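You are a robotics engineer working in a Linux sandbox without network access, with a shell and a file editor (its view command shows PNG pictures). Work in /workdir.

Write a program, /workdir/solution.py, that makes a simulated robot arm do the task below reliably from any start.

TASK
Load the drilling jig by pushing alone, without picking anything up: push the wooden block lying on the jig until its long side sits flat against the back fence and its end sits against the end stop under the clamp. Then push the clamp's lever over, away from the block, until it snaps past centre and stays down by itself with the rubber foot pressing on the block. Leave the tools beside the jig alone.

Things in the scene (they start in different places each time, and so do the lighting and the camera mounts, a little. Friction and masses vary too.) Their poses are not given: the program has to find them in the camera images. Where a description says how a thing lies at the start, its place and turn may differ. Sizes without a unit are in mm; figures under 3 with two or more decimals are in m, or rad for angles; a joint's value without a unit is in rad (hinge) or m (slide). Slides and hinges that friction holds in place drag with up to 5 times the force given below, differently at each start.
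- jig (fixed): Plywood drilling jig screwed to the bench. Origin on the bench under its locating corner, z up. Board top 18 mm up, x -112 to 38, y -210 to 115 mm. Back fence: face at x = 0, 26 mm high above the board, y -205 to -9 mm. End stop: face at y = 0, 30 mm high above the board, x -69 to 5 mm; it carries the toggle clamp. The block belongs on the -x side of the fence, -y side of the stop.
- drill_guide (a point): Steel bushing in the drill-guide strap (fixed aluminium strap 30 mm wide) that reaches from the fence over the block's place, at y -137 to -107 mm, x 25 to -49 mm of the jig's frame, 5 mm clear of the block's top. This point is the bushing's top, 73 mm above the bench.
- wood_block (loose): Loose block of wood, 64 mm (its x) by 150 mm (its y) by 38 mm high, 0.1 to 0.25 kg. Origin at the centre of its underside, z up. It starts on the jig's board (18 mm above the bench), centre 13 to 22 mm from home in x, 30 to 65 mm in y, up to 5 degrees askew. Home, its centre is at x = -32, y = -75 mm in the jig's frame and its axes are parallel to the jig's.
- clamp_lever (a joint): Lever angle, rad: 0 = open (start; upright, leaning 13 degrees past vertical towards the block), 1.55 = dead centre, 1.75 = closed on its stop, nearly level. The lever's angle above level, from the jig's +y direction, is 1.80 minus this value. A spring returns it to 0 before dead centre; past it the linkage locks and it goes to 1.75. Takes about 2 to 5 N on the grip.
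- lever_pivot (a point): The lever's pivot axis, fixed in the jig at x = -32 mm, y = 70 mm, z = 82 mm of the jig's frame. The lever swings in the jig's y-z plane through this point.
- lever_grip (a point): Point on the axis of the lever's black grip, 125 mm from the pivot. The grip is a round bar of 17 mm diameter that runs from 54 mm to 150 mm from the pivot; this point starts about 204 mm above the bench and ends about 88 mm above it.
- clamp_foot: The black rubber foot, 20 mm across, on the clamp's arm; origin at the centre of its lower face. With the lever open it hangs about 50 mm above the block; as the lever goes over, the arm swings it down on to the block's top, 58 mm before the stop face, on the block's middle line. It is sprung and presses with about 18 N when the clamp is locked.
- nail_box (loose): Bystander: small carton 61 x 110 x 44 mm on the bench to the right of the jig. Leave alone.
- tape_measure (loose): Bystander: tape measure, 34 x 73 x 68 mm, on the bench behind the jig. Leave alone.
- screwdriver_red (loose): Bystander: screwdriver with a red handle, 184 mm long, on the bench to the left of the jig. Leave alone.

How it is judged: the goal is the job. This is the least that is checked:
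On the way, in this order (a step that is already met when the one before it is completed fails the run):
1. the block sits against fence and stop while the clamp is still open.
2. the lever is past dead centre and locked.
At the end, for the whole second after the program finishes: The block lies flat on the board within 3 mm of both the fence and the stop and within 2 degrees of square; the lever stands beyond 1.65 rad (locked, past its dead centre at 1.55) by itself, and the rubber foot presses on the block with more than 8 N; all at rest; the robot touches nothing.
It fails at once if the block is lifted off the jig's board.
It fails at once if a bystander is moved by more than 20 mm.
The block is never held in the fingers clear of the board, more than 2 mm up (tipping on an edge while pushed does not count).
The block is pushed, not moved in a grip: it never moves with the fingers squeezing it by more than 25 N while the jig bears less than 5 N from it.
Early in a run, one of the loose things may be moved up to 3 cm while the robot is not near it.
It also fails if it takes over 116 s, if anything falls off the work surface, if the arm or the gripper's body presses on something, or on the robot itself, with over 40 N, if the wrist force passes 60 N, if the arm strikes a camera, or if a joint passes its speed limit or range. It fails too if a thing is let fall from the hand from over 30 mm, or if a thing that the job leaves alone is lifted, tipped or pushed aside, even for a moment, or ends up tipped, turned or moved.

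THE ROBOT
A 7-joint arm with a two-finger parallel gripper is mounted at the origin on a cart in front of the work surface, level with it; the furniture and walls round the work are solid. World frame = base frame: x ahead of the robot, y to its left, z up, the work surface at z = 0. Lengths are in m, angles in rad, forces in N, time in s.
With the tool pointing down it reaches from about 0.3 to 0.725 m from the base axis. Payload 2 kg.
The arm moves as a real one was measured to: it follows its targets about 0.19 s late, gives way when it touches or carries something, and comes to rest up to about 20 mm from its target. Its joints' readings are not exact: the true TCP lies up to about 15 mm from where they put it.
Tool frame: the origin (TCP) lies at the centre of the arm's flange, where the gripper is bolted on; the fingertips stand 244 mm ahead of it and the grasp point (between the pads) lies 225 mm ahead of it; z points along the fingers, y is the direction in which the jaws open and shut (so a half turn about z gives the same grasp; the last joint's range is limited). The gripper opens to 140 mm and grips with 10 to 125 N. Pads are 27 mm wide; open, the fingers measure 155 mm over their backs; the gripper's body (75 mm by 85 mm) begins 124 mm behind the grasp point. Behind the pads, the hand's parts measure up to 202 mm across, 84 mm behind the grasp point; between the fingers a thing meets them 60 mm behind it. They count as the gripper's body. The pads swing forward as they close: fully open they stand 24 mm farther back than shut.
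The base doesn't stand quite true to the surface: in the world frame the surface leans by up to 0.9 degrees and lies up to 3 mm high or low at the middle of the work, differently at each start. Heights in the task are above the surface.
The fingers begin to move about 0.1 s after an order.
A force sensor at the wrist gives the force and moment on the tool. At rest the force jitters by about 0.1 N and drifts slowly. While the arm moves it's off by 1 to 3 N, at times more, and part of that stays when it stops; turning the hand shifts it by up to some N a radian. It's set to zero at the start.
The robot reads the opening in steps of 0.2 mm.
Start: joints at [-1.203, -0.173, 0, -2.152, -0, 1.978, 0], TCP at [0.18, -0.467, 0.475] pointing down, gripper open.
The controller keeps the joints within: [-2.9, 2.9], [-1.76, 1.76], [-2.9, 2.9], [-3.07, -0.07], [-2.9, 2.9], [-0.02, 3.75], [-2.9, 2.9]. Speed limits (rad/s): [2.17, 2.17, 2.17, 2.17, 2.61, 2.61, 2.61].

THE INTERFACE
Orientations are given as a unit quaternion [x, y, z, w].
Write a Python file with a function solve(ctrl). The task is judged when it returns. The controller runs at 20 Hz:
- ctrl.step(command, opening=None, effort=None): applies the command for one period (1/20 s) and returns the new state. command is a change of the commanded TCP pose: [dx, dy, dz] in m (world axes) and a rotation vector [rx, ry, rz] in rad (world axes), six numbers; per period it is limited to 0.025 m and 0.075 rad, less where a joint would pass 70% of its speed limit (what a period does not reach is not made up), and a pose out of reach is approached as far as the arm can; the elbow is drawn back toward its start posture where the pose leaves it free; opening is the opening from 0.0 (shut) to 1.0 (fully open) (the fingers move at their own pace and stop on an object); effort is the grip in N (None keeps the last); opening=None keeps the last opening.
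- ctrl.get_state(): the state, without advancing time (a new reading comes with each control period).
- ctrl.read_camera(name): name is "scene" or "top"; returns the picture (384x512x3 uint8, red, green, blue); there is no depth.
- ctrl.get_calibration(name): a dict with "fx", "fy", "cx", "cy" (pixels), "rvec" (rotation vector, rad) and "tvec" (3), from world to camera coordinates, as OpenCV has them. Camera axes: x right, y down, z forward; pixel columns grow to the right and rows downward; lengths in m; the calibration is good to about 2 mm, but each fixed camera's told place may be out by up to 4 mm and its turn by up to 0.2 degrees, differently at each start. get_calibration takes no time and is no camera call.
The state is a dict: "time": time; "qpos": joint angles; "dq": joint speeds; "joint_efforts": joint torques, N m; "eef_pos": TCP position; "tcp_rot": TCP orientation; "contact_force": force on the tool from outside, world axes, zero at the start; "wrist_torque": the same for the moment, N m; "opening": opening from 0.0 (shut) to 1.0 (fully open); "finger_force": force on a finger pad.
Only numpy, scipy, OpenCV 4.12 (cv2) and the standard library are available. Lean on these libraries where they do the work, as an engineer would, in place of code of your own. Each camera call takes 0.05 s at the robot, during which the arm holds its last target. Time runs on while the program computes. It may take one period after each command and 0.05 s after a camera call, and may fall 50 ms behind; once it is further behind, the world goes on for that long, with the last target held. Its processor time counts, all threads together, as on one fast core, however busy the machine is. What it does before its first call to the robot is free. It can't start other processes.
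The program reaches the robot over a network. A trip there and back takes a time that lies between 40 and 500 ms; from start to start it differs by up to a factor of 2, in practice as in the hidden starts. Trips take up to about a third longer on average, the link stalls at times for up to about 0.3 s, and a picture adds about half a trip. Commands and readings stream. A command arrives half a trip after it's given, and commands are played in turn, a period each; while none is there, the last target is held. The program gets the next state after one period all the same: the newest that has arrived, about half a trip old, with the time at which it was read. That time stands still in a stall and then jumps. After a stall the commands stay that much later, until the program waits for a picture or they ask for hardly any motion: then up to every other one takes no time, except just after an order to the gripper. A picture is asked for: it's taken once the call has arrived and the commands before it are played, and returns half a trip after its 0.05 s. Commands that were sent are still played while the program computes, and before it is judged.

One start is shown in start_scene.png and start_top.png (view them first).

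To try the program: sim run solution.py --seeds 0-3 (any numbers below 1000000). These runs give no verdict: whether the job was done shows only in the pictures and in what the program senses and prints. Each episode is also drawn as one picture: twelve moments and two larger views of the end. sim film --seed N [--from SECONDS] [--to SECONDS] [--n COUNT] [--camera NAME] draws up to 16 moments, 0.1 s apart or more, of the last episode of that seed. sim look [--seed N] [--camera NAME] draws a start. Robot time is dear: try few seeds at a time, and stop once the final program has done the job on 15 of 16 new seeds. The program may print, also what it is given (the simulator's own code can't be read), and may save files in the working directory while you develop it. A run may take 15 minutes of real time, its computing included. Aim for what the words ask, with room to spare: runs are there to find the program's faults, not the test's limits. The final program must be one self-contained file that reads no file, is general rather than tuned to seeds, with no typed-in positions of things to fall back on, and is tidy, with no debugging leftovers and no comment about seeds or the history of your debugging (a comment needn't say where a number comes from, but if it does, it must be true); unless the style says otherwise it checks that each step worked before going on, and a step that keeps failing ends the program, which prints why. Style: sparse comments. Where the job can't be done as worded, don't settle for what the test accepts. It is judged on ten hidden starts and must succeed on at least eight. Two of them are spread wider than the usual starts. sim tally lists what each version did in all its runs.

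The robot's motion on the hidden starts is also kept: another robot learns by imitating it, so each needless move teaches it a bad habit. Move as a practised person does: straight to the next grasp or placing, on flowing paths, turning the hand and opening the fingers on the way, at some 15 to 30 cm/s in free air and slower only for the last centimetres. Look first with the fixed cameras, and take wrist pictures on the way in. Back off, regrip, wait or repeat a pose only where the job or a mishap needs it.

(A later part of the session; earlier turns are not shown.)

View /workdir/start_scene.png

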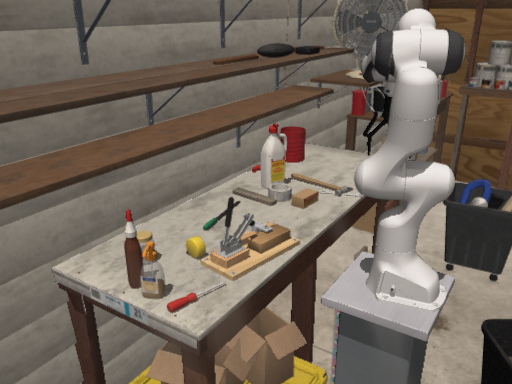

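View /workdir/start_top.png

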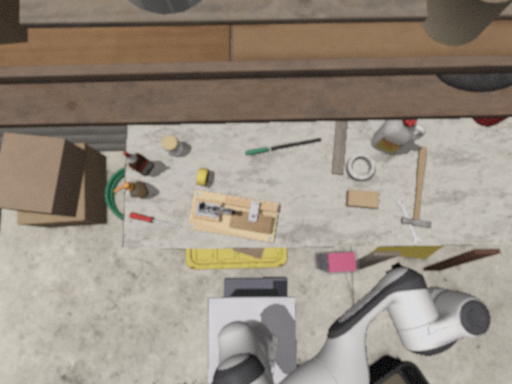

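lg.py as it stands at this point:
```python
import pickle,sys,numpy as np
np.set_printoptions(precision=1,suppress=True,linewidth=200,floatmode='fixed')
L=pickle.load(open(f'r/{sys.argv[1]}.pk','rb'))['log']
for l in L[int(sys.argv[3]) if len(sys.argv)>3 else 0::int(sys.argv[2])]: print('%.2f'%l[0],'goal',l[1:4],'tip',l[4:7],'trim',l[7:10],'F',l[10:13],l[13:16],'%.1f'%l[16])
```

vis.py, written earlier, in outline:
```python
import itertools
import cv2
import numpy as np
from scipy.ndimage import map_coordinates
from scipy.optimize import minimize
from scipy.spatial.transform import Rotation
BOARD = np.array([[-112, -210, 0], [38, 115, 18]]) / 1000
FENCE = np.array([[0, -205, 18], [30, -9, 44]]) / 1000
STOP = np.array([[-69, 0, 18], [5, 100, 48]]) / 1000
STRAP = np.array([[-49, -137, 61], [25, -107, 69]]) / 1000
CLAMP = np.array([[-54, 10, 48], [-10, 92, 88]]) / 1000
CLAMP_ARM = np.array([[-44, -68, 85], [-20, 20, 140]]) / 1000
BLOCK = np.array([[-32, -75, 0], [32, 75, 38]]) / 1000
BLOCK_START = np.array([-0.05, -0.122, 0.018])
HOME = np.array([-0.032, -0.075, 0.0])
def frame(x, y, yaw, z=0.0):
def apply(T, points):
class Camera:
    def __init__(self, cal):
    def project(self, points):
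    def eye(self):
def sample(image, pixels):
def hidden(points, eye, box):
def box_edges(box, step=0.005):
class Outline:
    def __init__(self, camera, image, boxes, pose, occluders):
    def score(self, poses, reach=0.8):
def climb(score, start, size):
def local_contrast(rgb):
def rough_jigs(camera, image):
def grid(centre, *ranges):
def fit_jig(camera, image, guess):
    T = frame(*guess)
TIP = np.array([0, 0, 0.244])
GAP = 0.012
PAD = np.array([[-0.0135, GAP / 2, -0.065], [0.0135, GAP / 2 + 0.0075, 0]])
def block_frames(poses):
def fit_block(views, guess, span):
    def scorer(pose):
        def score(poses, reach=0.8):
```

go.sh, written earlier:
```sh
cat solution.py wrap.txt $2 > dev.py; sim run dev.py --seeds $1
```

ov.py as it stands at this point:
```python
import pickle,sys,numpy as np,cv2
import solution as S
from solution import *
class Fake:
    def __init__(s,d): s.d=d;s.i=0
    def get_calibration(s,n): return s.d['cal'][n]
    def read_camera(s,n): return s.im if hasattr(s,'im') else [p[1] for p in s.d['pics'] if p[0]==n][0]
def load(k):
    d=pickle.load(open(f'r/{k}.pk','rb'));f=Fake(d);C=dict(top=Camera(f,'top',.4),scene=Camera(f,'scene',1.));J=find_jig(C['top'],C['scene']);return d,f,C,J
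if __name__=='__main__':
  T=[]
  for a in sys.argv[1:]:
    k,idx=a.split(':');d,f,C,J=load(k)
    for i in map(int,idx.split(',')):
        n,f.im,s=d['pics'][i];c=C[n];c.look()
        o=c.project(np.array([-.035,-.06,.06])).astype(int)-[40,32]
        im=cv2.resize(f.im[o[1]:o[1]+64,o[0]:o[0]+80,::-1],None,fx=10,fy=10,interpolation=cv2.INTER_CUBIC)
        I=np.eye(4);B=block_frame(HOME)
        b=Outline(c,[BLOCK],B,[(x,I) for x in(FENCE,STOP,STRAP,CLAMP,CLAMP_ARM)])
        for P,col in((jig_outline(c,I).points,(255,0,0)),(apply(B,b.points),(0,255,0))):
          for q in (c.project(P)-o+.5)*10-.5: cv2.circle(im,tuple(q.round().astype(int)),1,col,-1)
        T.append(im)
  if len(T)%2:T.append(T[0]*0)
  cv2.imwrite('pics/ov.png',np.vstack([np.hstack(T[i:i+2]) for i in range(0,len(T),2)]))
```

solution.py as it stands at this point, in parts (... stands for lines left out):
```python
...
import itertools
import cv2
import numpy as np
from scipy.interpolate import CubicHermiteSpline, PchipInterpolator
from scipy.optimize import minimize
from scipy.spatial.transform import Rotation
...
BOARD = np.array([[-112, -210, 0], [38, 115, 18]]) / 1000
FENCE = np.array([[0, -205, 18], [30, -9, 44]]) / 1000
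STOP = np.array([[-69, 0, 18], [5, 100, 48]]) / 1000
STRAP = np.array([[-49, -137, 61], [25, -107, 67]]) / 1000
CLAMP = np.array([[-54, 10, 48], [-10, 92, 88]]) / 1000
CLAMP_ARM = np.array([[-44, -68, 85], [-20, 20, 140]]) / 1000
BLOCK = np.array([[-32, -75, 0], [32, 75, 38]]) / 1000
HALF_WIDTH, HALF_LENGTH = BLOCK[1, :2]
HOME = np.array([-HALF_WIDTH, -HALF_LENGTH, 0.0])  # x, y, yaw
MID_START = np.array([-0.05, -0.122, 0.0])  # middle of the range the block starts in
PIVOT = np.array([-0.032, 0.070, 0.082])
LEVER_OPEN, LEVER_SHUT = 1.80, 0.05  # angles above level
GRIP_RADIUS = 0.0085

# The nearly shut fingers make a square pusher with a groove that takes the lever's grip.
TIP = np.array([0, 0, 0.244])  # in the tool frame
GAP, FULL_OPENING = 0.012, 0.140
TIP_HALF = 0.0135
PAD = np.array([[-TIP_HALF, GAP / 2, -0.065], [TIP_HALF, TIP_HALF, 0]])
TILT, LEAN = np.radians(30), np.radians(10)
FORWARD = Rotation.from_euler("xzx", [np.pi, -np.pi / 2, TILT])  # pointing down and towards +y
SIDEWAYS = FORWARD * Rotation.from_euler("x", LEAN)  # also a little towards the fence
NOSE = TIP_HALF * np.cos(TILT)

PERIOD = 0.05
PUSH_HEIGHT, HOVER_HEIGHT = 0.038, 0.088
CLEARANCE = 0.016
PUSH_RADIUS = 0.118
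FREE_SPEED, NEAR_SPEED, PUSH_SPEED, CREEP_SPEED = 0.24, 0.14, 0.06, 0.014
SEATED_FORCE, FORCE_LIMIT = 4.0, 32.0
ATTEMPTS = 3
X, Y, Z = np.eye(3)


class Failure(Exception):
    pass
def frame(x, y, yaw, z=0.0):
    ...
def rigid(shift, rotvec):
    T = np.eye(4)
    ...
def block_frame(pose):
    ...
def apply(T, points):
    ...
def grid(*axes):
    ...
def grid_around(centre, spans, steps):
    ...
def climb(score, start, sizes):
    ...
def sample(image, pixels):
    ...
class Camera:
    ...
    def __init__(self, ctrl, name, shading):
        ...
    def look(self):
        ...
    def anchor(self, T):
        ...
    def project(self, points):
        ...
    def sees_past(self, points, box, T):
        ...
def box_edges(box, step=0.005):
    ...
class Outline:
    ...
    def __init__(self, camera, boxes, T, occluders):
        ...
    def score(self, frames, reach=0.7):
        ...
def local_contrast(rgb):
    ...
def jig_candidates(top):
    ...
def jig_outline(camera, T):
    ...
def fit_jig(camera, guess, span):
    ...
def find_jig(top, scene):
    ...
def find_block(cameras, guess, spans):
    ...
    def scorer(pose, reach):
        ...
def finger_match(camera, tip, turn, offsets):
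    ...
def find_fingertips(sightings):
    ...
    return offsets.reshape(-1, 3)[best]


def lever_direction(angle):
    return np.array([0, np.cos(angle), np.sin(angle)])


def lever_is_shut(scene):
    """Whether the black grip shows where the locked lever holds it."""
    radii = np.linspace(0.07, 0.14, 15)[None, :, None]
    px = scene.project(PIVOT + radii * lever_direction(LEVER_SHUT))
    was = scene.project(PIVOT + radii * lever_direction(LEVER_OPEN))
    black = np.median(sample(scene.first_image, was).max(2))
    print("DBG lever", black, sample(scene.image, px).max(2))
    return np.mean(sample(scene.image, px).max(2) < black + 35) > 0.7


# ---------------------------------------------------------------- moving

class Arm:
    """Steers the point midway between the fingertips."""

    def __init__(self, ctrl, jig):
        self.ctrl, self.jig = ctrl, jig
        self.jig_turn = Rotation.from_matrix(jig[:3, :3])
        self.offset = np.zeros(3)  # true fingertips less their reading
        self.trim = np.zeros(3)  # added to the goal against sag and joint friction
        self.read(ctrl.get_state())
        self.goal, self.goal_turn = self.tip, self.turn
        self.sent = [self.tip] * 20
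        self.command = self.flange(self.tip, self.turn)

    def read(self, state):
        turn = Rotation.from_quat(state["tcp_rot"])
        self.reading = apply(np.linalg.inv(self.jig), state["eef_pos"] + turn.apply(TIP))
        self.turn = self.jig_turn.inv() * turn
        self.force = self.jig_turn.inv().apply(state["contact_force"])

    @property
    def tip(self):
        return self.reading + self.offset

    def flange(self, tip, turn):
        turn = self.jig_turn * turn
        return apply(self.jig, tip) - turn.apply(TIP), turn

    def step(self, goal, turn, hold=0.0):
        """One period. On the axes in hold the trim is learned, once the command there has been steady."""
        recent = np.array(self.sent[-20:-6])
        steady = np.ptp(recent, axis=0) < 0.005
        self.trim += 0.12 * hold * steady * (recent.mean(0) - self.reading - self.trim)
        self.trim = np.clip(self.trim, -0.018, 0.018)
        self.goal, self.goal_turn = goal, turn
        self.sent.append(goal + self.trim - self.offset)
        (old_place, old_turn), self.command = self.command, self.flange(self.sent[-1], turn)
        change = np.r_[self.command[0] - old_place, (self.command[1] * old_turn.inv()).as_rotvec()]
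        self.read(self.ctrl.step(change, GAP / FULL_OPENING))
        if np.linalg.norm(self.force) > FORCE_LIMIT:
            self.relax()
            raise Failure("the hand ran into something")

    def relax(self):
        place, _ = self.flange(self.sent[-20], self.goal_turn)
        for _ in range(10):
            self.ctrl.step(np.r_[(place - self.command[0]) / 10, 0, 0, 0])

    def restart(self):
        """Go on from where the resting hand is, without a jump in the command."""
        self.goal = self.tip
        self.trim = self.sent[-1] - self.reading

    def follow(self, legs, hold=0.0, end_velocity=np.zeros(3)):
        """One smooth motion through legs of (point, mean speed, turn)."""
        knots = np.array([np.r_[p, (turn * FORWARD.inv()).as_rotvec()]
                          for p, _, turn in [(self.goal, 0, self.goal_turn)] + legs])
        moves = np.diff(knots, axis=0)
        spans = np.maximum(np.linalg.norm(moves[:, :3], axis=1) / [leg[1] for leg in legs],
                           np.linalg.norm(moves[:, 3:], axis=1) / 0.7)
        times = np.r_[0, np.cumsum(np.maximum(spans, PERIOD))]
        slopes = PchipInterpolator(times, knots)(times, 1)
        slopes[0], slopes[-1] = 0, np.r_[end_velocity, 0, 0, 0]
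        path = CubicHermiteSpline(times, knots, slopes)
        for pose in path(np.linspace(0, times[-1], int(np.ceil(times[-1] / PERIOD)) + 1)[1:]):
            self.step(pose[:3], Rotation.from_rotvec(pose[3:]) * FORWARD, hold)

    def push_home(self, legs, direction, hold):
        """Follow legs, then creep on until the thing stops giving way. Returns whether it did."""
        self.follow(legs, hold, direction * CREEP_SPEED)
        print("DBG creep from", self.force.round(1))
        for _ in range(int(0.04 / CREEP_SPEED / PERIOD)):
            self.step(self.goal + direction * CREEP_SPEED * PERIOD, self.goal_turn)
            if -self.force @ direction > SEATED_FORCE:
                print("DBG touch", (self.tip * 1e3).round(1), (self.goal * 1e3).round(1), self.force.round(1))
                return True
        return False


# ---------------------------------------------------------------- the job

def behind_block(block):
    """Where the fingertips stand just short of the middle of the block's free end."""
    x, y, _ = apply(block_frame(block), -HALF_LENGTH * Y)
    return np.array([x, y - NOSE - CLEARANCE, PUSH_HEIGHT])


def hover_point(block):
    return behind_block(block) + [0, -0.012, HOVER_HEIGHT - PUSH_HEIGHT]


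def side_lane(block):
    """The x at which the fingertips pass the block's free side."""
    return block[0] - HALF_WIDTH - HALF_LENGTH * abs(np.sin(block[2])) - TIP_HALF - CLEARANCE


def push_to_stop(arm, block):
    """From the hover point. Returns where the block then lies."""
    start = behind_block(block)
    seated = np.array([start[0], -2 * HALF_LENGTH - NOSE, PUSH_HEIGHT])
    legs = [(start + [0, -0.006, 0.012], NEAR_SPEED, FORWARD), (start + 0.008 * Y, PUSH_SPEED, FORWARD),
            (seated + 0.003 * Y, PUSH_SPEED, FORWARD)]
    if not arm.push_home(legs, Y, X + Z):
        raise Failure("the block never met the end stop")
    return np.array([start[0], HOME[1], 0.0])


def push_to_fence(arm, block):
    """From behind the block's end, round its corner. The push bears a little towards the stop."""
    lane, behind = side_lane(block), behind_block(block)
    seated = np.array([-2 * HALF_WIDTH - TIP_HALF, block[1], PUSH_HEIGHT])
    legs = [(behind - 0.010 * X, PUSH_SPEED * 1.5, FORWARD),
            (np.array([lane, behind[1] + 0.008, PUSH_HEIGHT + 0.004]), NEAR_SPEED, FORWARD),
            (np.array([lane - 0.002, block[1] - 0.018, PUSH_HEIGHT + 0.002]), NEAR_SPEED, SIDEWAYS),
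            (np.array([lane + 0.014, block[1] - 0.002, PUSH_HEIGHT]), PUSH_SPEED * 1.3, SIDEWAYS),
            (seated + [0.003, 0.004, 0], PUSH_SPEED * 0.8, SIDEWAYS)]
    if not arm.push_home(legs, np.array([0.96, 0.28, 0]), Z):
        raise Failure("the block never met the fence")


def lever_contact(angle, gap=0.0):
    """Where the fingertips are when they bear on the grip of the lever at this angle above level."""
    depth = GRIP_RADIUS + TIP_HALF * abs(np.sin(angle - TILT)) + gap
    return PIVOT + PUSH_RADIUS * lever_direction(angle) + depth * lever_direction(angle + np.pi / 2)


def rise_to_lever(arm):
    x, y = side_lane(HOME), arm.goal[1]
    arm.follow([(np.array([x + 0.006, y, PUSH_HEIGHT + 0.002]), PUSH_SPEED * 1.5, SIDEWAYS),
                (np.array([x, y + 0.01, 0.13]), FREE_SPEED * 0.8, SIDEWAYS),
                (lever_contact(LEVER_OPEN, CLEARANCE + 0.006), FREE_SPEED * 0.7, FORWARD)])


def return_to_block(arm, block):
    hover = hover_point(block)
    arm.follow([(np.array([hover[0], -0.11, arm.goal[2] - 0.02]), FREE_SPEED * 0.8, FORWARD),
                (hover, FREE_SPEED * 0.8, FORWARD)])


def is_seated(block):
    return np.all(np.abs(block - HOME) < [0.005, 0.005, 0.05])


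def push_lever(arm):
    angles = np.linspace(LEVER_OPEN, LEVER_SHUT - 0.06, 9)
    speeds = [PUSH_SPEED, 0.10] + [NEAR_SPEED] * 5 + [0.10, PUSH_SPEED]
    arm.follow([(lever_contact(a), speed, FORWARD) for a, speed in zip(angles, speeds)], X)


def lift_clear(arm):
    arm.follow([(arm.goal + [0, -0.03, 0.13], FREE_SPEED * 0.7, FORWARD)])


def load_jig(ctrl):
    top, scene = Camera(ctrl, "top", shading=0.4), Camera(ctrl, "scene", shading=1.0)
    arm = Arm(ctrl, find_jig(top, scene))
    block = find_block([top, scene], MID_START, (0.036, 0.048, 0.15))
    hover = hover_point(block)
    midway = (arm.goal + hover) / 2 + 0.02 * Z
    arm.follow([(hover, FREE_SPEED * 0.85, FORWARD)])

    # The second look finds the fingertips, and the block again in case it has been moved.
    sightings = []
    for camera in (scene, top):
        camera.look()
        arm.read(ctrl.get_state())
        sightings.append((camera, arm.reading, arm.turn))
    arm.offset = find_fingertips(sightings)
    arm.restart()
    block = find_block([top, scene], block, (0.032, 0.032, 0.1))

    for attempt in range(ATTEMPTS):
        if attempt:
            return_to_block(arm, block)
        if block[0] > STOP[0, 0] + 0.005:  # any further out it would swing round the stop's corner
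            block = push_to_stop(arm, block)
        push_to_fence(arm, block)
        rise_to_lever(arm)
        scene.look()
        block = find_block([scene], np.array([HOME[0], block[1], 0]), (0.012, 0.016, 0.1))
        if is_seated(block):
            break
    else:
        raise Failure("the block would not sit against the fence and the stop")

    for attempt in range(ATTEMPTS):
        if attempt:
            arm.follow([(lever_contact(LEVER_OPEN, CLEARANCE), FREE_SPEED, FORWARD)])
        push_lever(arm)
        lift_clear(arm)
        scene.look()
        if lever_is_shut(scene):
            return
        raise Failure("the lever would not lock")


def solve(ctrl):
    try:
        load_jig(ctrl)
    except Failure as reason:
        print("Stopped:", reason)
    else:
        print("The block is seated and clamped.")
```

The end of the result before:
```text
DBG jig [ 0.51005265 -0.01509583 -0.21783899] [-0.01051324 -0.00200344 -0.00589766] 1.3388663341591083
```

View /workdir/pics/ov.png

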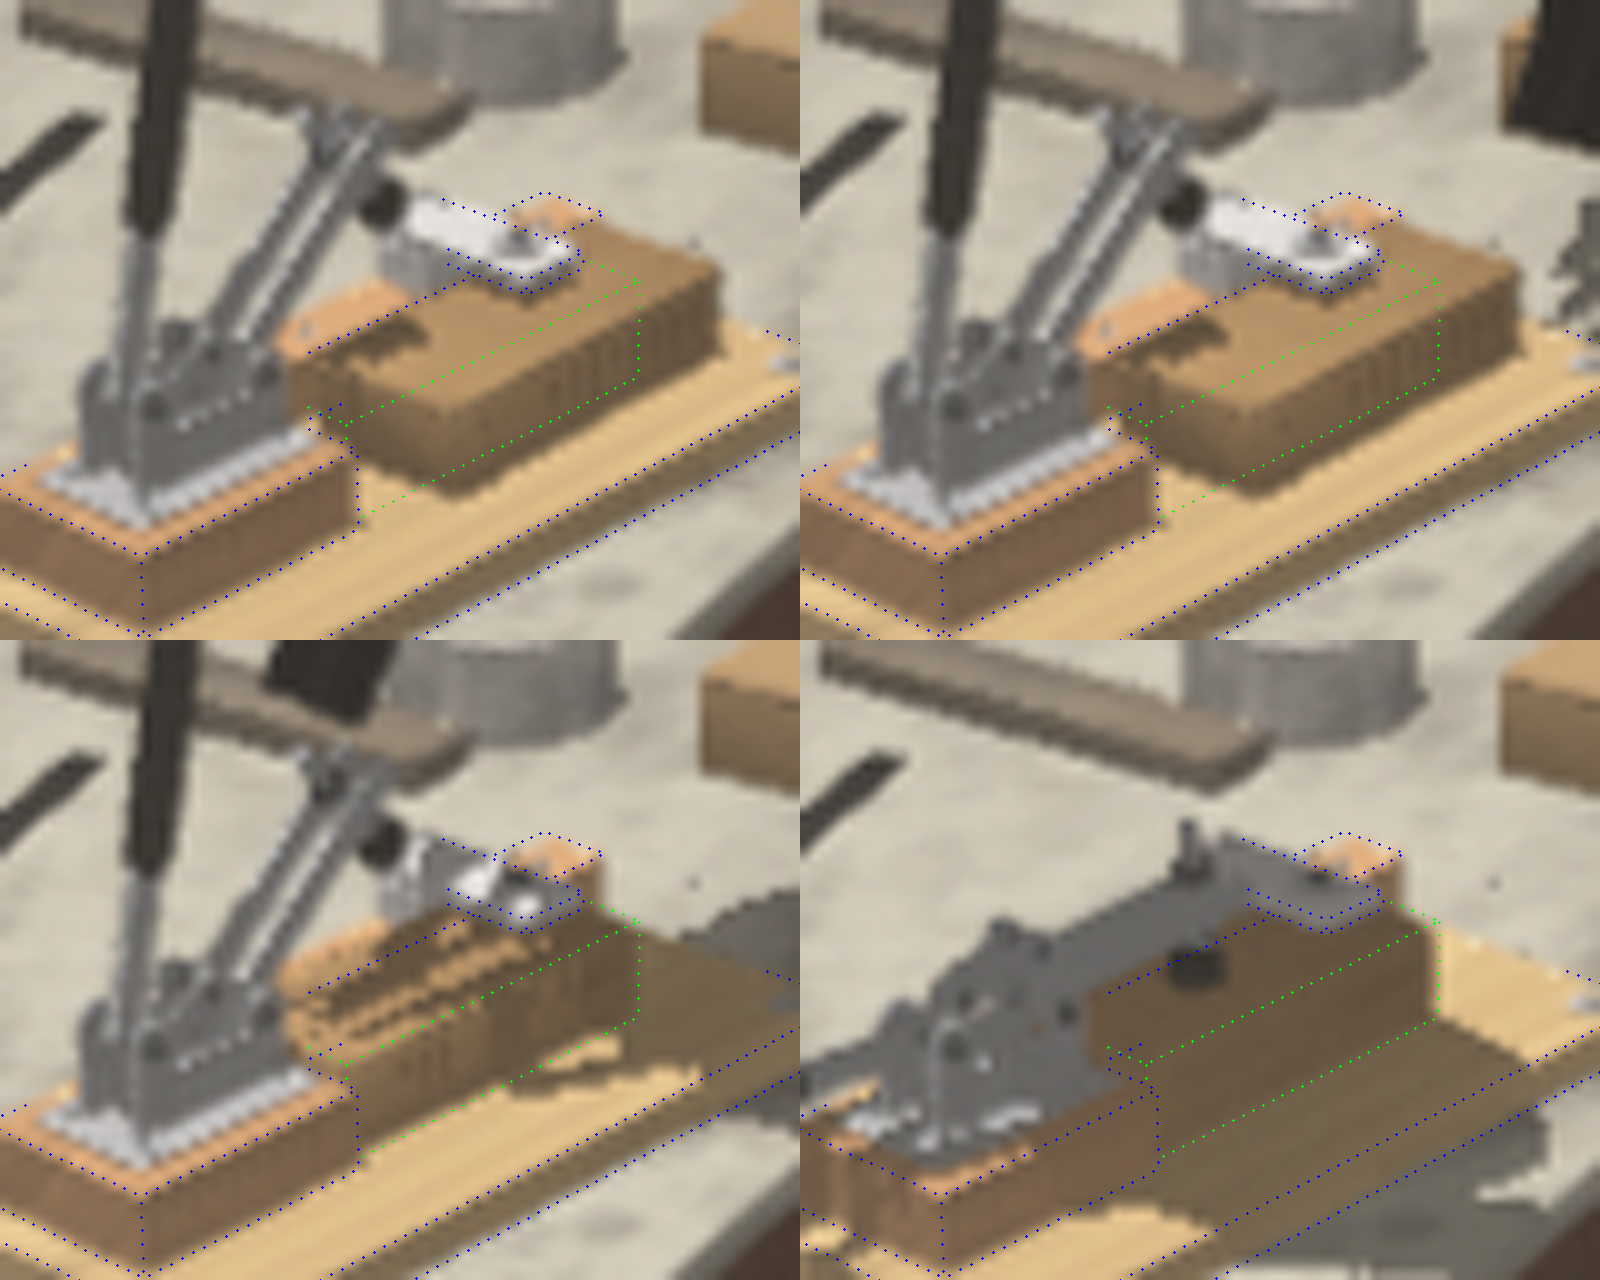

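```bash
cd /workdir; cat > tp.py <<'E'
from ov import *
np.set_printoptions(precision=1,suppress=True)
T=[]
for a in sys.argv[1:]:
  k,idx=a.split(':');d,f,C,J=load(k);sg=[]
  for i in map(int,idx.split(',')):
    n,f.im,s=d['pics'][i];c=C[n];c.look();R=Rotation.from_quat(s['tcp_rot'])
    tip=apply(np.linalg.inv(J),s['eef_pos']+R.apply(TIP));R=Rotation.from_matrix(J[:3,:3]).inv()*R
    print(n,s['time'],tip*1e3,np.abs(s['dq']).max().round(3));sg.append((c,tip,R,f.im))
  off=find_fingertips([x[:3] for x in sg[:2]])
  for c,tip,R,im in sg:
    o=c.project(tip).astype(int)-[24,28]
    im=cv2.resize(im[o[1]:o[1]+48,o[0]:o[0]+48,::-1],None,fx=10,fy=10,interpolation=cv2.INTER_CUBIC)
    for sd in(1,-1):
      for of,col in((0,(0,0,255)),(off,(0,255,0))):
        q=(c.project(tip+of+R.apply(np.array(list(itertools.product(*PAD.T)))*[1,sd,1]))-o+.5)*10-.5
        cv2.polylines(im,[cv2.convexHull(q.round().astype(np.int32))],True,col,1)
    T.append(im)
while len(T)%4:T.append(T[0]*0)
cv2.imwrite('pics/ov.png',np.vstack([np.hstack(T[i:i+4]) for i in range(0,len(T),4)]))
E
python tp.py 0:2,3,4,6; python lg.py 0 1 | sed -n 32,42p
```

View /workdir/pics/ov.png

```text
DBG jig [ 0.5 -0.  -0.2] [-0. -0. -0.] 1.3388663341591083
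scene 3.7417 [ -52.6 -223.6   84.9] 0.021
top 4.3167 [ -52.1 -223.5   85. ] 0.004
scene 11.2167 [-25.8   0.3 189.6] 0.253
scene 22.3083 [-28.9 159.4 228. ] 0.051
DBG tip [ 0.   4.5 -1.5] [(0.0, 0.0), (0.79, 0.79)]
2.91 goal [ -51.4 -237.2   95.0] tip [-115.8 -342.4  143.8] trim [0.0 0.0 0.0] F [ 1.5 -0.7  0.5] [-11.1  -4.0  12.9] 12.1
2.96 goal [ -48.2 -232.2   92.6] tip [-109.6 -330.2  138.4] trim [0.0 0.0 0.0] F [ 0.7 -0.2  1.1] [-10.3  -3.7  12.3] 12.1
3.01 goal [ -45.7 -228.2   90.6] tip [-103.8 -318.0  133.2] trim [0.0 0.0 0.0] F [ 0.1 -1.4  0.8] [-9.4 -3.4 11.5] 12.1
3.06 goal [ -43.8 -225.2   89.2] tip [ -98.4 -306.2  128.2] trim [0.0 0.0 0.0] F [1.4 0.2 1.2] [-8.4 -3.0 10.7] 12.1
3.10 goal [ -42.6 -223.4   88.3] tip [ -93.8 -296.8  124.1] trim [0.0 0.0 0.0] F [1.3 0.8 1.0] [-7.6 -2.7 10.0] 12.1
3.16 goal [ -42.3 -222.8   88.0] tip [ -87.4 -284.6  118.6] trim [0.0 0.0 0.0] F [ 0.8 -0.2  0.3] [-6.4 -2.2  8.8] 12.1
4.41 goal [ -51.4 -221.7   83.8] tip [ -52.1 -222.0   86.5] trim [9.9 0.7 3.0] F [ 1.2 -0.4  1.1] [-0.2  0.2  1.6] 12.1
4.47 goal [ -49.5 -221.0   77.1] tip [ -52.1 -222.0   86.5] trim [9.9 0.7 3.0] F [ 1.2 -0.3  0.8] [-0.2  0.2  1.6] 12.1
4.51 goal [ -47.1 -220.0   68.4] tip [ -52.1 -222.0   86.5] trim [9.9 0.7 3.0] F [ 1.2 -0.6  0.9] [-0.2  0.2  1.6] 12.1
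4.58 goal [ -44.8 -218.8   59.6] tip [ -52.1 -222.0   86.5] trim [9.9 0.7 3.0] F [ 1.1 -0.5  0.9] [-0.2  0.2  1.6] 12.1
4.61 goal [ -43.3 -217.4   52.5] tip [ -52.1 -222.0   86.5] trim [9.9 0.7 3.0] F [ 1.0 -0.4  0.9] [-0.2  0.2  1.6] 12.1
```

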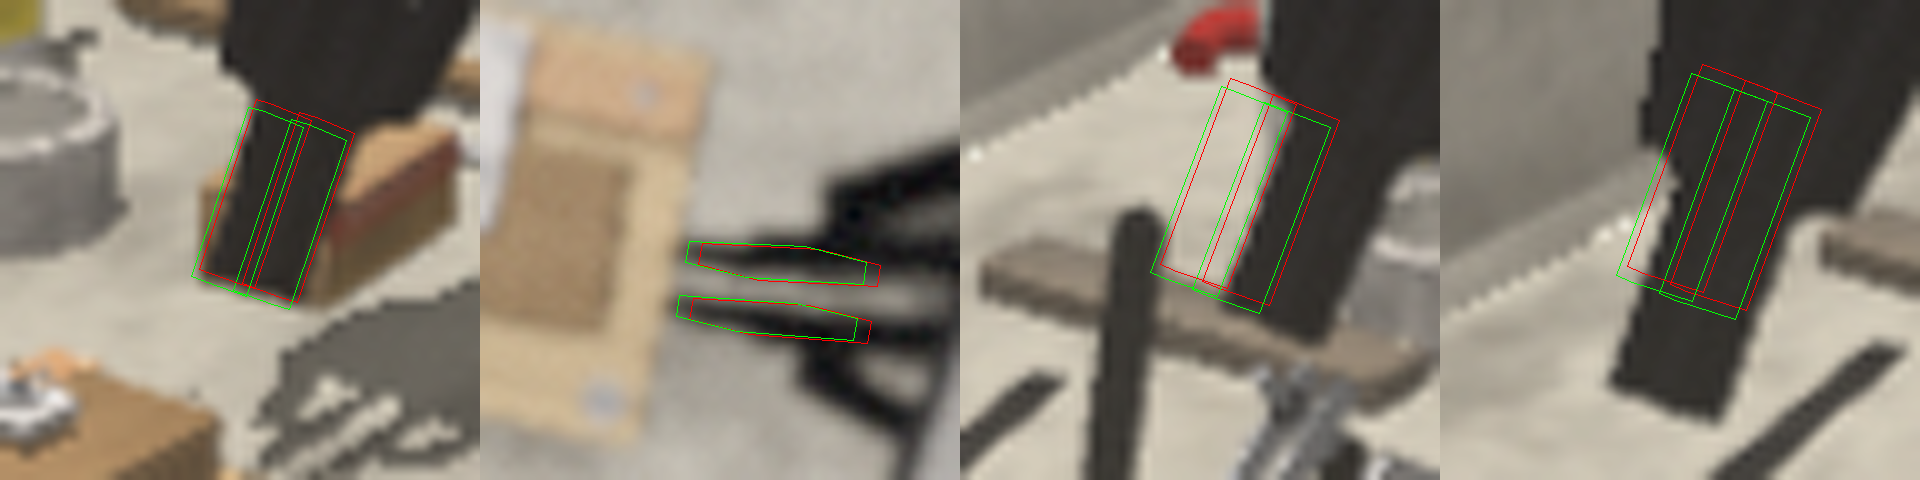

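```bash
cd /workdir; cat > tri.py <<'E'
import pickle,numpy as np,cv2
from vis import *
d=pickle.load(open('d/g0.pk','rb'));ims=[]
for n in('top','scene'):
    C=Camera(d[n][1]);im=cv2.resize(d[n][0][...,::-1],None,fx=2,fy=2,interpolation=cv2.INTER_CUBIC)
    ims.append(im)
Ct,Cs=Camera(d['top'][1]),Camera(d['scene'][1])
g=d['top'][0].astype(float).mean(2)[:,280:320].mean(1);v=100+np.argmax(np.diff(g)[100:140])+.5
def ray(C,u,v,z):
    T=np.linalg.inv(C.T);r=T[:3,:3]@np.r_[(np.array([u,v])-C.centre)/C.focal,1];return T[:3,3]+r*(z-T[2,3])/r[2]
for z in(.2,.3,.4,.5,.6):
    P=np.array([ray(Ct,u,v,z) for u in(150,450)]);print(z,P.round(3));q=(Cs.project(P)*2).astype(int)
    cv2.line(ims[1],tuple(q[0]),tuple(q[1]),(0,255,0));cv2.putText(ims[1],str(z),tuple(q[1]),0,.5,(0,0,255))
for y in np.arange(-.6,.7,.2):
  for x in np.arange(.3,.9,.1): cv2.circle(ims[0],tuple((Ct.project(np.array([x,y,0]))*2).astype(int)),2,(255,0,0),-1)
cv2.imwrite('pics/ov.png',np.hstack(ims))
E
python tri.py
```

View /workdir/pics/ov.png

```text
0.2 [[ 0.749  0.333  0.2  ]
 [ 0.751 -0.679  0.2  ]]
0.3 [[ 0.715  0.303  0.3  ]
 [ 0.717 -0.627  0.3  ]]
0.4 [[ 0.681  0.274  0.4  ]
 [ 0.682 -0.574  0.4  ]]
0.5 [[ 0.647  0.245  0.5  ]
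 [ 0.648 -0.522  0.5  ]]
0.6 [[ 0.612  0.216  0.6  ]
 [ 0.614 -0.47   0.6  ]]
```

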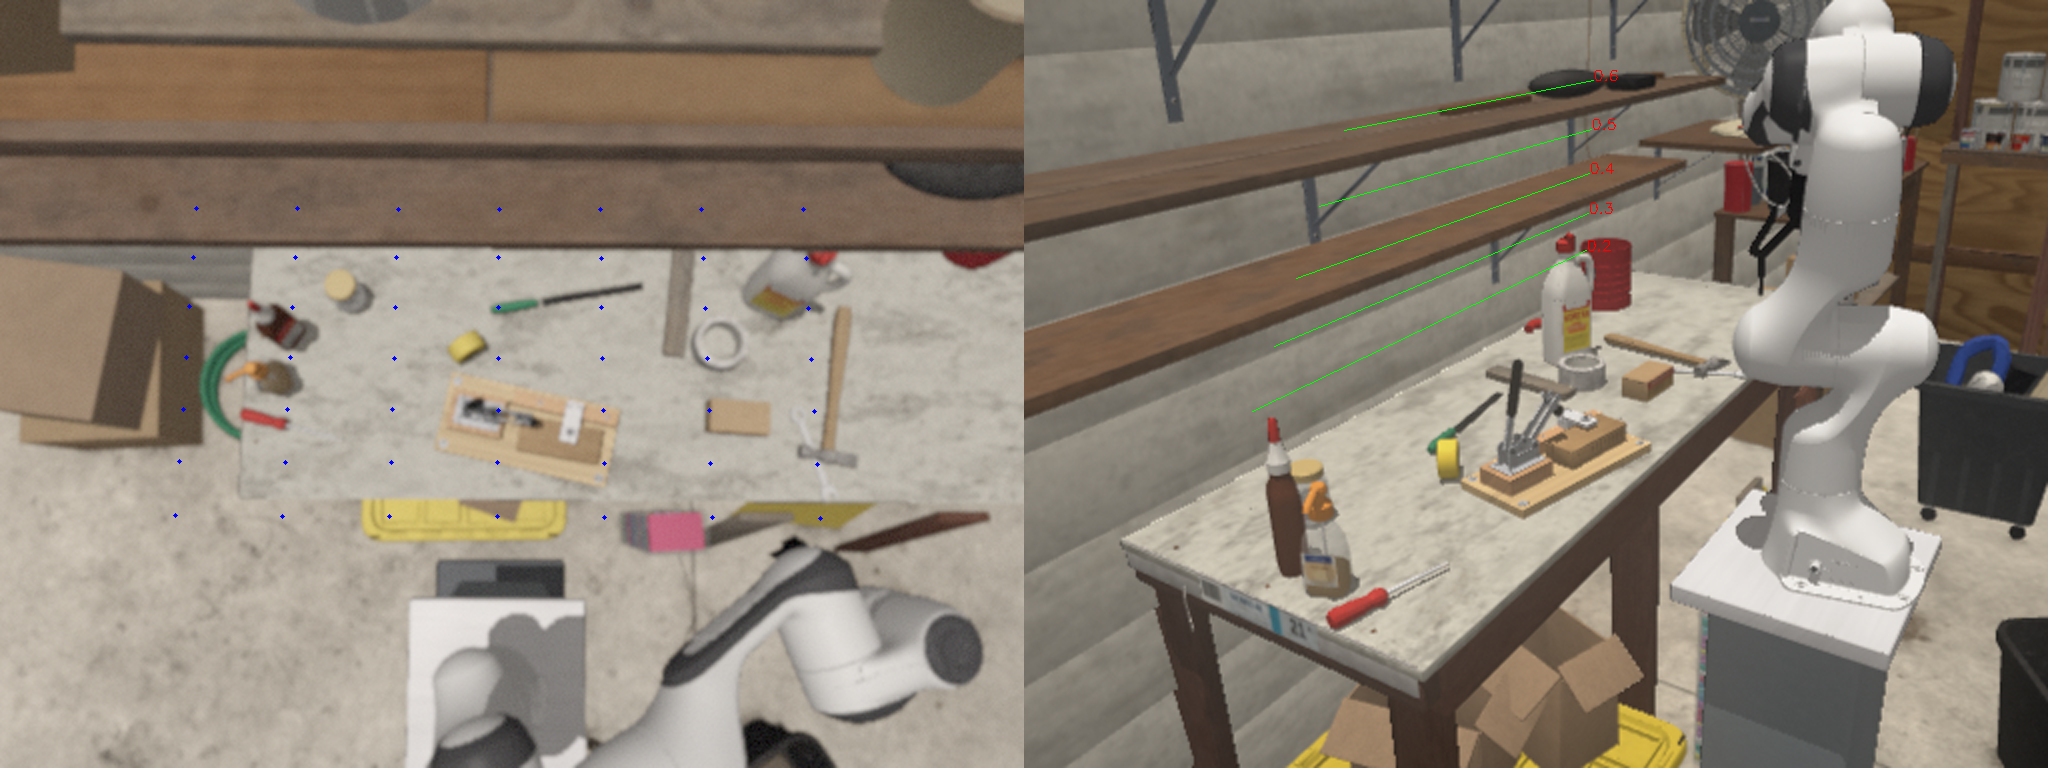

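```bash
cd /workdir; python - <<'E'
s=open('solution.py').read()
a=s.index('FORWARD = Rot');b=s.index('NOSE =')
s=s[:a]+'''# The hand points down, towards the stop and a little towards the fence, which keeps the wrist
# clear of the shelves. Each posture lays one edge of the pusher along the face it pushes.
TILTED = Rotation.from_euler("xzx", [np.pi, -np.pi / 2, TILT])
FORWARD = Rotation.from_euler("y", -LEAN) * TILTED
SIDEWAYS = TILTED * Rotation.from_euler("x", LEAN)
'''+s[b:]
s=s.replace("CLEARANCE = 0.016","CLEARANCE = 0.018").replace("SEATED_FORCE, FORCE_LIMIT = 4.0, 32.0","SEATED_FORCE, FORCE_LIMIT = 3.5, 32.0\nTOUCH_TOLERANCE = 0.012")
a=s.index('def lever_is_shut');
s=s[:a]+'''def lever_is_shut(scene):
    """Whether the grip shows as a black bar where the locked lever holds it."""
    radii = np.linspace(0.075, 0.14, 15)[None, :, None]
    was, bar = (scene.project(PIVOT + radii * lever_direction(a)) for a in (LEVER_OPEN, LEVER_SHUT))
    across = (bar[0, -1] - bar[0, 0])[::-1] * [1, -1]
    across /= np.linalg.norm(across)
    black = np.median(sample(scene.first_image, was).max(2))
    shade = [np.median(sample(scene.image, bar + k * across).max(2)) for k in (-7, -1.5, 0, 1.5, 7)]
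    middle = min(shade[1:-1])
    print("DBG lever", black, shade)
    return middle < black + 30 and middle < min(shade[0], shade[-1]) - 12


# ---------------------------------------------------------------- moving

class Arm:
    """Steers the point midway between the fingertips."""

    def __init__(self, ctrl, jig):
        self.ctrl, self.jig = ctrl, jig
        self.jig_turn = Rotation.from_matrix(jig[:3, :3])
        self.offset = np.zeros(3)  # true fingertips less their reading
        self.trim = np.zeros(3)  # added to the goal against sag and joint friction
        self.readings, self.forces = [], []
        self.read(ctrl.get_state())
        self.goal, self.goal_turn = self.tip, self.turn
        self.sent = [self.tip] * 20
        self.command = self.flange(self.tip, self.turn)

    def read(self, state):
        turn = Rotation.from_quat(state["tcp_rot"])
        self.turn = self.jig_turn.inv() * turn
        self.readings.append(apply(np.linalg.inv(self.jig), state["eef_pos"] + turn.apply(TIP)))
        self.forces.append(self.jig_turn.inv().apply(state["contact_force"]))

    @property
    def tip(self):
        return self.readings[-1] + self.offset

    def correct(self, error):
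        """Shift the belief of where the fingertips are, without moving them."""
        self.offset, self.goal = self.offset + error, self.goal + error

    def flange(self, tip, turn):
        turn = self.jig_turn * turn
        return apply(self.jig, tip) - turn.apply(TIP), turn

    def send(self, tip, turn):
        self.sent.append(tip)
        (old_place, old_turn), self.command = self.command, self.flange(tip, turn)
        change = np.r_[self.command[0] - old_place, (self.command[1] * old_turn.inv()).as_rotvec()]
        self.read(self.ctrl.step(change, GAP / FULL_OPENING))

    def step(self, goal, turn):
        self.goal, self.goal_turn = goal, turn
        self.send(goal + self.trim - self.offset, turn)
        if np.linalg.norm(self.forces[-1]) > FORCE_LIMIT:
            for tip in self.sent[:-21:-1]:
                self.send(tip, turn)
            raise Failure("the hand ran into something")

    def update_trim(self, hold):
        """Learn the trim on the held axes once they have been steady for longer than the link's delay."""
        recent = np.array(self.sent[-20:-6])
        learn = hold * (np.ptp(recent, axis=0) < 0.005)
        forget = (1 - hold) * (X + Y)
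        self.trim += 0.12 * (learn * (recent.mean(0) - self.readings[-1] - self.trim) - forget * self.trim)
        self.trim = np.clip(self.trim, -0.015, 0.015)

    def settle(self):
        for _ in range(6):
            self.step(self.goal, self.goal_turn)

    def take_up_sag(self):
        sag = (self.goal - self.tip) * Z
        self.goal, self.trim = self.goal - sag, self.trim + sag

    def follow(self, legs, hold=np.zeros(3), end_velocity=np.zeros(3)):
        """One smooth motion through legs of (point, mean speed, posture)."""
        knots = np.array([np.r_[p, (turn * FORWARD.inv()).as_rotvec()]
                          for p, _, turn in [(self.goal, 0, self.goal_turn)] + legs])
        moves = np.diff(knots, axis=0)
        spans = np.maximum(np.linalg.norm(moves[:, :3], axis=1) / [leg[1] for leg in legs],
                           np.linalg.norm(moves[:, 3:], axis=1) / 0.7)
        times = np.r_[0, np.cumsum(np.maximum(spans, PERIOD))]
        slopes = PchipInterpolator(times, knots)(times, 1)
        slopes[0], slopes[-1] = 0, np.r_[end_velocity, 0, 0, 0]
        path = CubicHermiteSpline(times, knots, slopes)
        for pose in path(np.linspace(0, times[-1], int(np.ceil(times[-1] / PERIOD)) + 1)[1:]):
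            self.update_trim(hold)
            self.step(pose[:3], Rotation.from_rotvec(pose[3:]) * FORWARD)

    def push_home(self, legs, hold, heading, normal, seated):
        """Follow legs and creep on until stopped. Returns whether that happened at the seated point."""
        self.follow(legs, hold, heading * CREEP_SPEED)
        free = np.median(self.forces[-20:], axis=0)
        for _ in range(int(0.035 / CREEP_SPEED / PERIOD)):
            self.step(self.goal + heading * CREEP_SPEED * PERIOD, self.goal_turn)
            resisted = np.all((free - self.forces[-2:]) @ normal > SEATED_FORCE)
            if resisted and (self.readings[-1] - self.readings[-3]) @ normal < 0.001:
                short = (seated - self.tip) @ normal
                print("DBG touch", round(short * 1e3, 1), (self.tip * 1e3).round(1), (self.goal * 1e3).round(1), self.forces[-1].round(1), free.round(1))
                if abs(short) > TOUCH_TOLERANCE:
                    return False
                self.correct(short * normal)
                return True
        return False


# ---------------------------------------------------------------- the job

def behind_block(block):
    """Where the fingertips stand just short of the middle of the block's free end."""
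    x, y, _ = apply(block_frame(block), -HALF_LENGTH * Y)
    return np.array([x, y - NOSE - CLEARANCE, PUSH_HEIGHT])


def hover_point(block):
    return behind_block(block) + [0, -0.012, HOVER_HEIGHT - PUSH_HEIGHT]


def side_lane(block):
    """The x at which the fingertips pass the block's free side."""
    return block[0] - HALF_WIDTH - HALF_LENGTH * abs(np.sin(block[2])) - TIP_HALF - CLEARANCE


def look_from_hover(arm, cameras, block, spans):
    """Finds the fingertips, and the block again in case it has been moved."""
    arm.settle()
    sightings = []
    for camera in cameras:
        camera.look()
        arm.read(arm.ctrl.get_state())
        sightings.append((camera, arm.readings[-1], arm.turn))
    arm.correct(find_fingertips(sightings) - arm.offset)
    arm.take_up_sag()
    return find_block(cameras, block, spans)


def push_to_stop(arm, block):
    start = behind_block(block)
    seated = np.array([start[0], -2 * HALF_LENGTH - NOSE, PUSH_HEIGHT])
    legs = [(start + [0, -0.004, 0.012], NEAR_SPEED, FORWARD),
            (start + 0.010 * Y, PUSH_SPEED, FORWARD),
            (seated + 0.004 * Y, PUSH_SPEED, FORWARD)]
    if arm.goal[1] > start[1]:
        legs.insert(0, (hover_point(block), NEAR_SPEED, FORWARD))
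    return arm.push_home(legs, X + Z, Y, Y, seated)


def push_to_fence(arm, block):
    """From behind the block's end, round its corner. The push bears a little towards the stop."""
    lane, behind = side_lane(block) - 0.004, behind_block(block)
    seated = np.array([-2 * HALF_WIDTH - TIP_HALF, block[1], PUSH_HEIGHT])
    legs = [(behind, NEAR_SPEED * 0.7, FORWARD),
            (np.array([lane, behind[1] + 0.008, PUSH_HEIGHT + 0.003]), NEAR_SPEED, FORWARD),
            (np.array([lane, block[1] - 0.022, PUSH_HEIGHT + 0.002]), NEAR_SPEED, SIDEWAYS),
            (np.array([lane + 0.016, block[1] - 0.003, PUSH_HEIGHT]), NEAR_SPEED * 0.7, SIDEWAYS),
            (seated + [0.006, 0.004, 0], PUSH_SPEED, SIDEWAYS)]
    return arm.push_home(legs, Z, np.array([0.96, 0.28, 0]), X, seated)


def back_off_side(arm):
    return np.array([min(side_lane(HOME), arm.tip[0] - CLEARANCE), arm.goal[1], PUSH_HEIGHT + 0.002])


def seat_block(arm, cameras):
    block = find_block(cameras, MID_START, (0.036, 0.048, 0.15))
    way_out = []
    for _ in range(ATTEMPTS):
        arm.follow(way_out + [(hover_point(block), FREE_SPEED * 0.85, FORWARD)])
        block = look_from_hover(arm, cameras, block, (0.036, 0.036, 0.1))
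        at_stop = False
        if block[0] > STOP[0, 0] + 0.004:  # any further out it would swing round the stop's corner
            at_stop = push_to_stop(arm, block)
            block = np.array([min(behind_block(block)[0], arm.tip[0]), arm.tip[1] + NOSE + HALF_LENGTH, 0])
        if push_to_fence(arm, block) and at_stop:
            return
        clear = back_off_side(arm)
        way_out = [(clear, NEAR_SPEED * 0.7, SIDEWAYS), (clear + [0, -0.03, 0.065], NEAR_SPEED, SIDEWAYS)]
        block = np.array([HOME[0], block[1], 0])
    raise Failure("the block would not sit against the fence and the stop")


def lever_contact(angle, gap=0.0):
    """Where the fingertips are when they bear on the grip of the lever at this angle above level."""
    depth = GRIP_RADIUS + TIP_HALF * abs(np.sin(angle - TILT)) + gap
    return PIVOT + PUSH_RADIUS * lever_direction(angle) + depth * lever_direction(angle + np.pi / 2)


def shut_clamp(arm, scene):
    clear = back_off_side(arm)
    way_in = [(clear, NEAR_SPEED * 0.7, SIDEWAYS), (clear + [0, 0.008, 0.09], FREE_SPEED * 0.8, FORWARD)]
    ready = lever_contact(LEVER_OPEN, 0.04) - 0.004 * Z
    speeds = [0.10, 0.10] + [NEAR_SPEED] * 5 + [0.10, 0.04]
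    for attempt in range(ATTEMPTS):
        angles = np.linspace(LEVER_OPEN, LEVER_SHUT - 0.05 * (attempt + 1), len(speeds))
        sweep = [(lever_contact(angle), speed, FORWARD) for angle, speed in zip(angles, speeds)]
        arm.follow(way_in + [(ready, FREE_SPEED * 0.7, FORWARD)] + sweep, X)
        arm.follow([(arm.goal + [0, -0.02, 0.12], FREE_SPEED * 0.7, FORWARD)])
        scene.look()
        if lever_is_shut(scene):
            return
        way_in = [(ready + [-0.06, y, 0.01], FREE_SPEED * 0.8, FORWARD) for y in (0.11, 0.0)]
    raise Failure("the lever would not lock")


def solve(ctrl):
    try:
        top, scene = Camera(ctrl, "top", shading=0.4), Camera(ctrl, "scene", shading=1.0)
        arm = Arm(ctrl, find_jig(top, scene))
        seat_block(arm, [top, scene])
        shut_clamp(arm, scene)
    except Failure as reason:
        print("Stopped:", reason)
    else:
        print("The block is seated and clamped.")
'''
open('solution.py','w').write(s)
E
sed -i 's/a\.force,/a.forces[-1],/' wrap.txt
python -c "
from solution import *
print(FORWARD.as_matrix().round(2),SIDEWAYS.as_matrix().round(2))"; sh go.sh 1-4
```

```text
[[ 0.09 -0.98  0.15]
 [-0.87 -0.    0.5 ]
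 [-0.49 -0.17 -0.85]] [[-0.   -0.98  0.17]
 [-0.87  0.09  0.49]
 [-0.5  -0.15 -0.85]]
seed 1: ran (17.85 s, 0.38 s of it while the program computed)
  peaks (forces smoothed over 0.04 s; joint_speed as a share of its limit): {'wrist_N': 11.58, 'joint_speed': 0.25}
  printed:
    DBG jig [ 0.53172858 -0.01568583  0.19855164] [0.00146383 0.00361659 0.00494987] 1.4535426778766298
    DBG block [ -52.7 -123.2   -0.4] 1.11
    DBG tip [-1.5 12.  -4.5] [(0.82, 0.82), (0.88, 0.88)]
    DBG block [-5.240e+01 -1.233e+02  1.000e-01] 1.09
    DBG touch 4.8 [ -52.1 -166.5   38.2] [ -52.3 -144.4   38. ] [-0.5 -4.5 -1.1] [-0.3 -0.9 -1.2]
    DBG touch -2.6 [-74.9 -67.9  42.9] [-52.7 -65.5  38. ] [-4.4 -1.3  1.9] [-0.6 -0.5 -1. ]
    DBG lever 27.0 [np.float64(211.0), np.float64(26.0), np.float64(25.0), np.float64(43.0), np.float64(143.0)]
    The block is seated and clamped.
    REC 1
seed 2: ran (17.37 s, 0.39 s of it while the program computed)
  peaks (forces smoothed over 0.04 s; joint_speed as a share of its limit): {'wrist_N': 9.71, 'joint_speed': 0.29}
  printed:
    DBG jig [ 0.52673368  0.03867098 -0.1840034 ] [-0.0101115   0.01157316 -0.00936495] 1.3075345572823434
    DBG block [ -48.6 -114.7   -2.7] 1.01
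    DBG tip [0.  9.  1.5] [(0.66, 0.71), (0.95, 0.95)]
    DBG block [ -48.9 -114.5   -2.9] 1.01
    DBG touch -0.1 [ -47.6 -161.6   34.2] [ -52.6 -142.3   38. ] [ 0.  -4.6  0.7] [-0.2 -0.8  0.1]
    DBG touch -3.5 [-74.  -70.5  42. ] [-54.  -65.9  38. ] [-4.5 -2.6  2.3] [-0.3 -0.6 -0.5]
    DBG lever 29.0 [np.float64(222.0), np.float64(36.0), np.float64(30.0), np.float64(25.0), np.float64(193.0)]
    The block is seated and clamped.
    REC 2
seed 3: ran (18.17 s, 0.38 s of it while the program computed)
  peaks (forces smoothed over 0.04 s; joint_speed as a share of its limit): {'wrist_N': 10.53, 'joint_speed': 0.29}
  printed:
    DBG jig [0.47563538 0.07397278 0.03192294] [0.00165708 0.00376845 0.00681978] 1.589600486027369
    DBG block [ -54.4 -124.7   -2.5] 1.0
    DBG tip [-1.5  4.5  4.5] [(0.68, 0.68), (0.89, 0.89)]
    DBG block [ -54.3 -124.8   -2.6] 1.0
    DBG touch 0.7 [ -54.7 -162.4   35.3] [ -57.7 -142.3   38. ] [ 0.2 -4.5 -0.3] [-0.  -0.6  0.2]
    DBG touch -2.9 [-74.6 -70.2  42.1] [-53.4 -65.7  38. ] [-4.5 -2.2  3.1] [-0.4 -0.6  0. ]
    DBG lever 25.0 [np.float64(121.0), np.float64(41.0), np.float64(37.0), np.float64(29.0), np.float64(118.0)]
    The block is seated and clamped.
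    REC 3
seed 4: ran (19.68 s, 0.39 s of it while the program computed)
  peaks (forces smoothed over 0.04 s; joint_speed as a share of its limit): {'wrist_N': 11.83, 'joint_speed': 0.28}
  printed:
    DBG jig [ 0.56733473  0.13189757 -0.19056382] [ 0.00828435 -0.00205322  0.01096373] 1.4867583627789274
    DBG block [ -48.5 -127.    -2.7] 1.13
    DBG tip [-10.5   6.   -3. ] [(0.66, 0.67), (0.96, 0.96)]
    DBG block [ -48.5 -127.    -2.7] 1.12
    DBG touch -0.1 [ -46.4 -161.6   35.9] [ -52. -143.   38.] [-1.2 -3.5  2.6] [-0.   0.3 -0.7]
    DBG touch -2.0 [-75.5 -70.9  45.1] [-54.  -65.9  38. ] [-4.1 -1.3  3.1] [-0.4  0.3 -0.4]
    DBG lever 56.0 [np.float64(209.0), np.float64(61.0), np.float64(57.0), np.float64(60.0), np.float64(208.0)]
    The block is seated and clamped.
    REC 4
seed 1 drawn, picture: /workdir/pics/film_18_1.png
seed 2 drawn, picture: /workdir/pics/film_18_2.png
seed 3 drawn, picture: /workdir/pics/film_18_3.png
seed 4 drawn, picture: /workdir/pics/film_18_4.png
4 run
```

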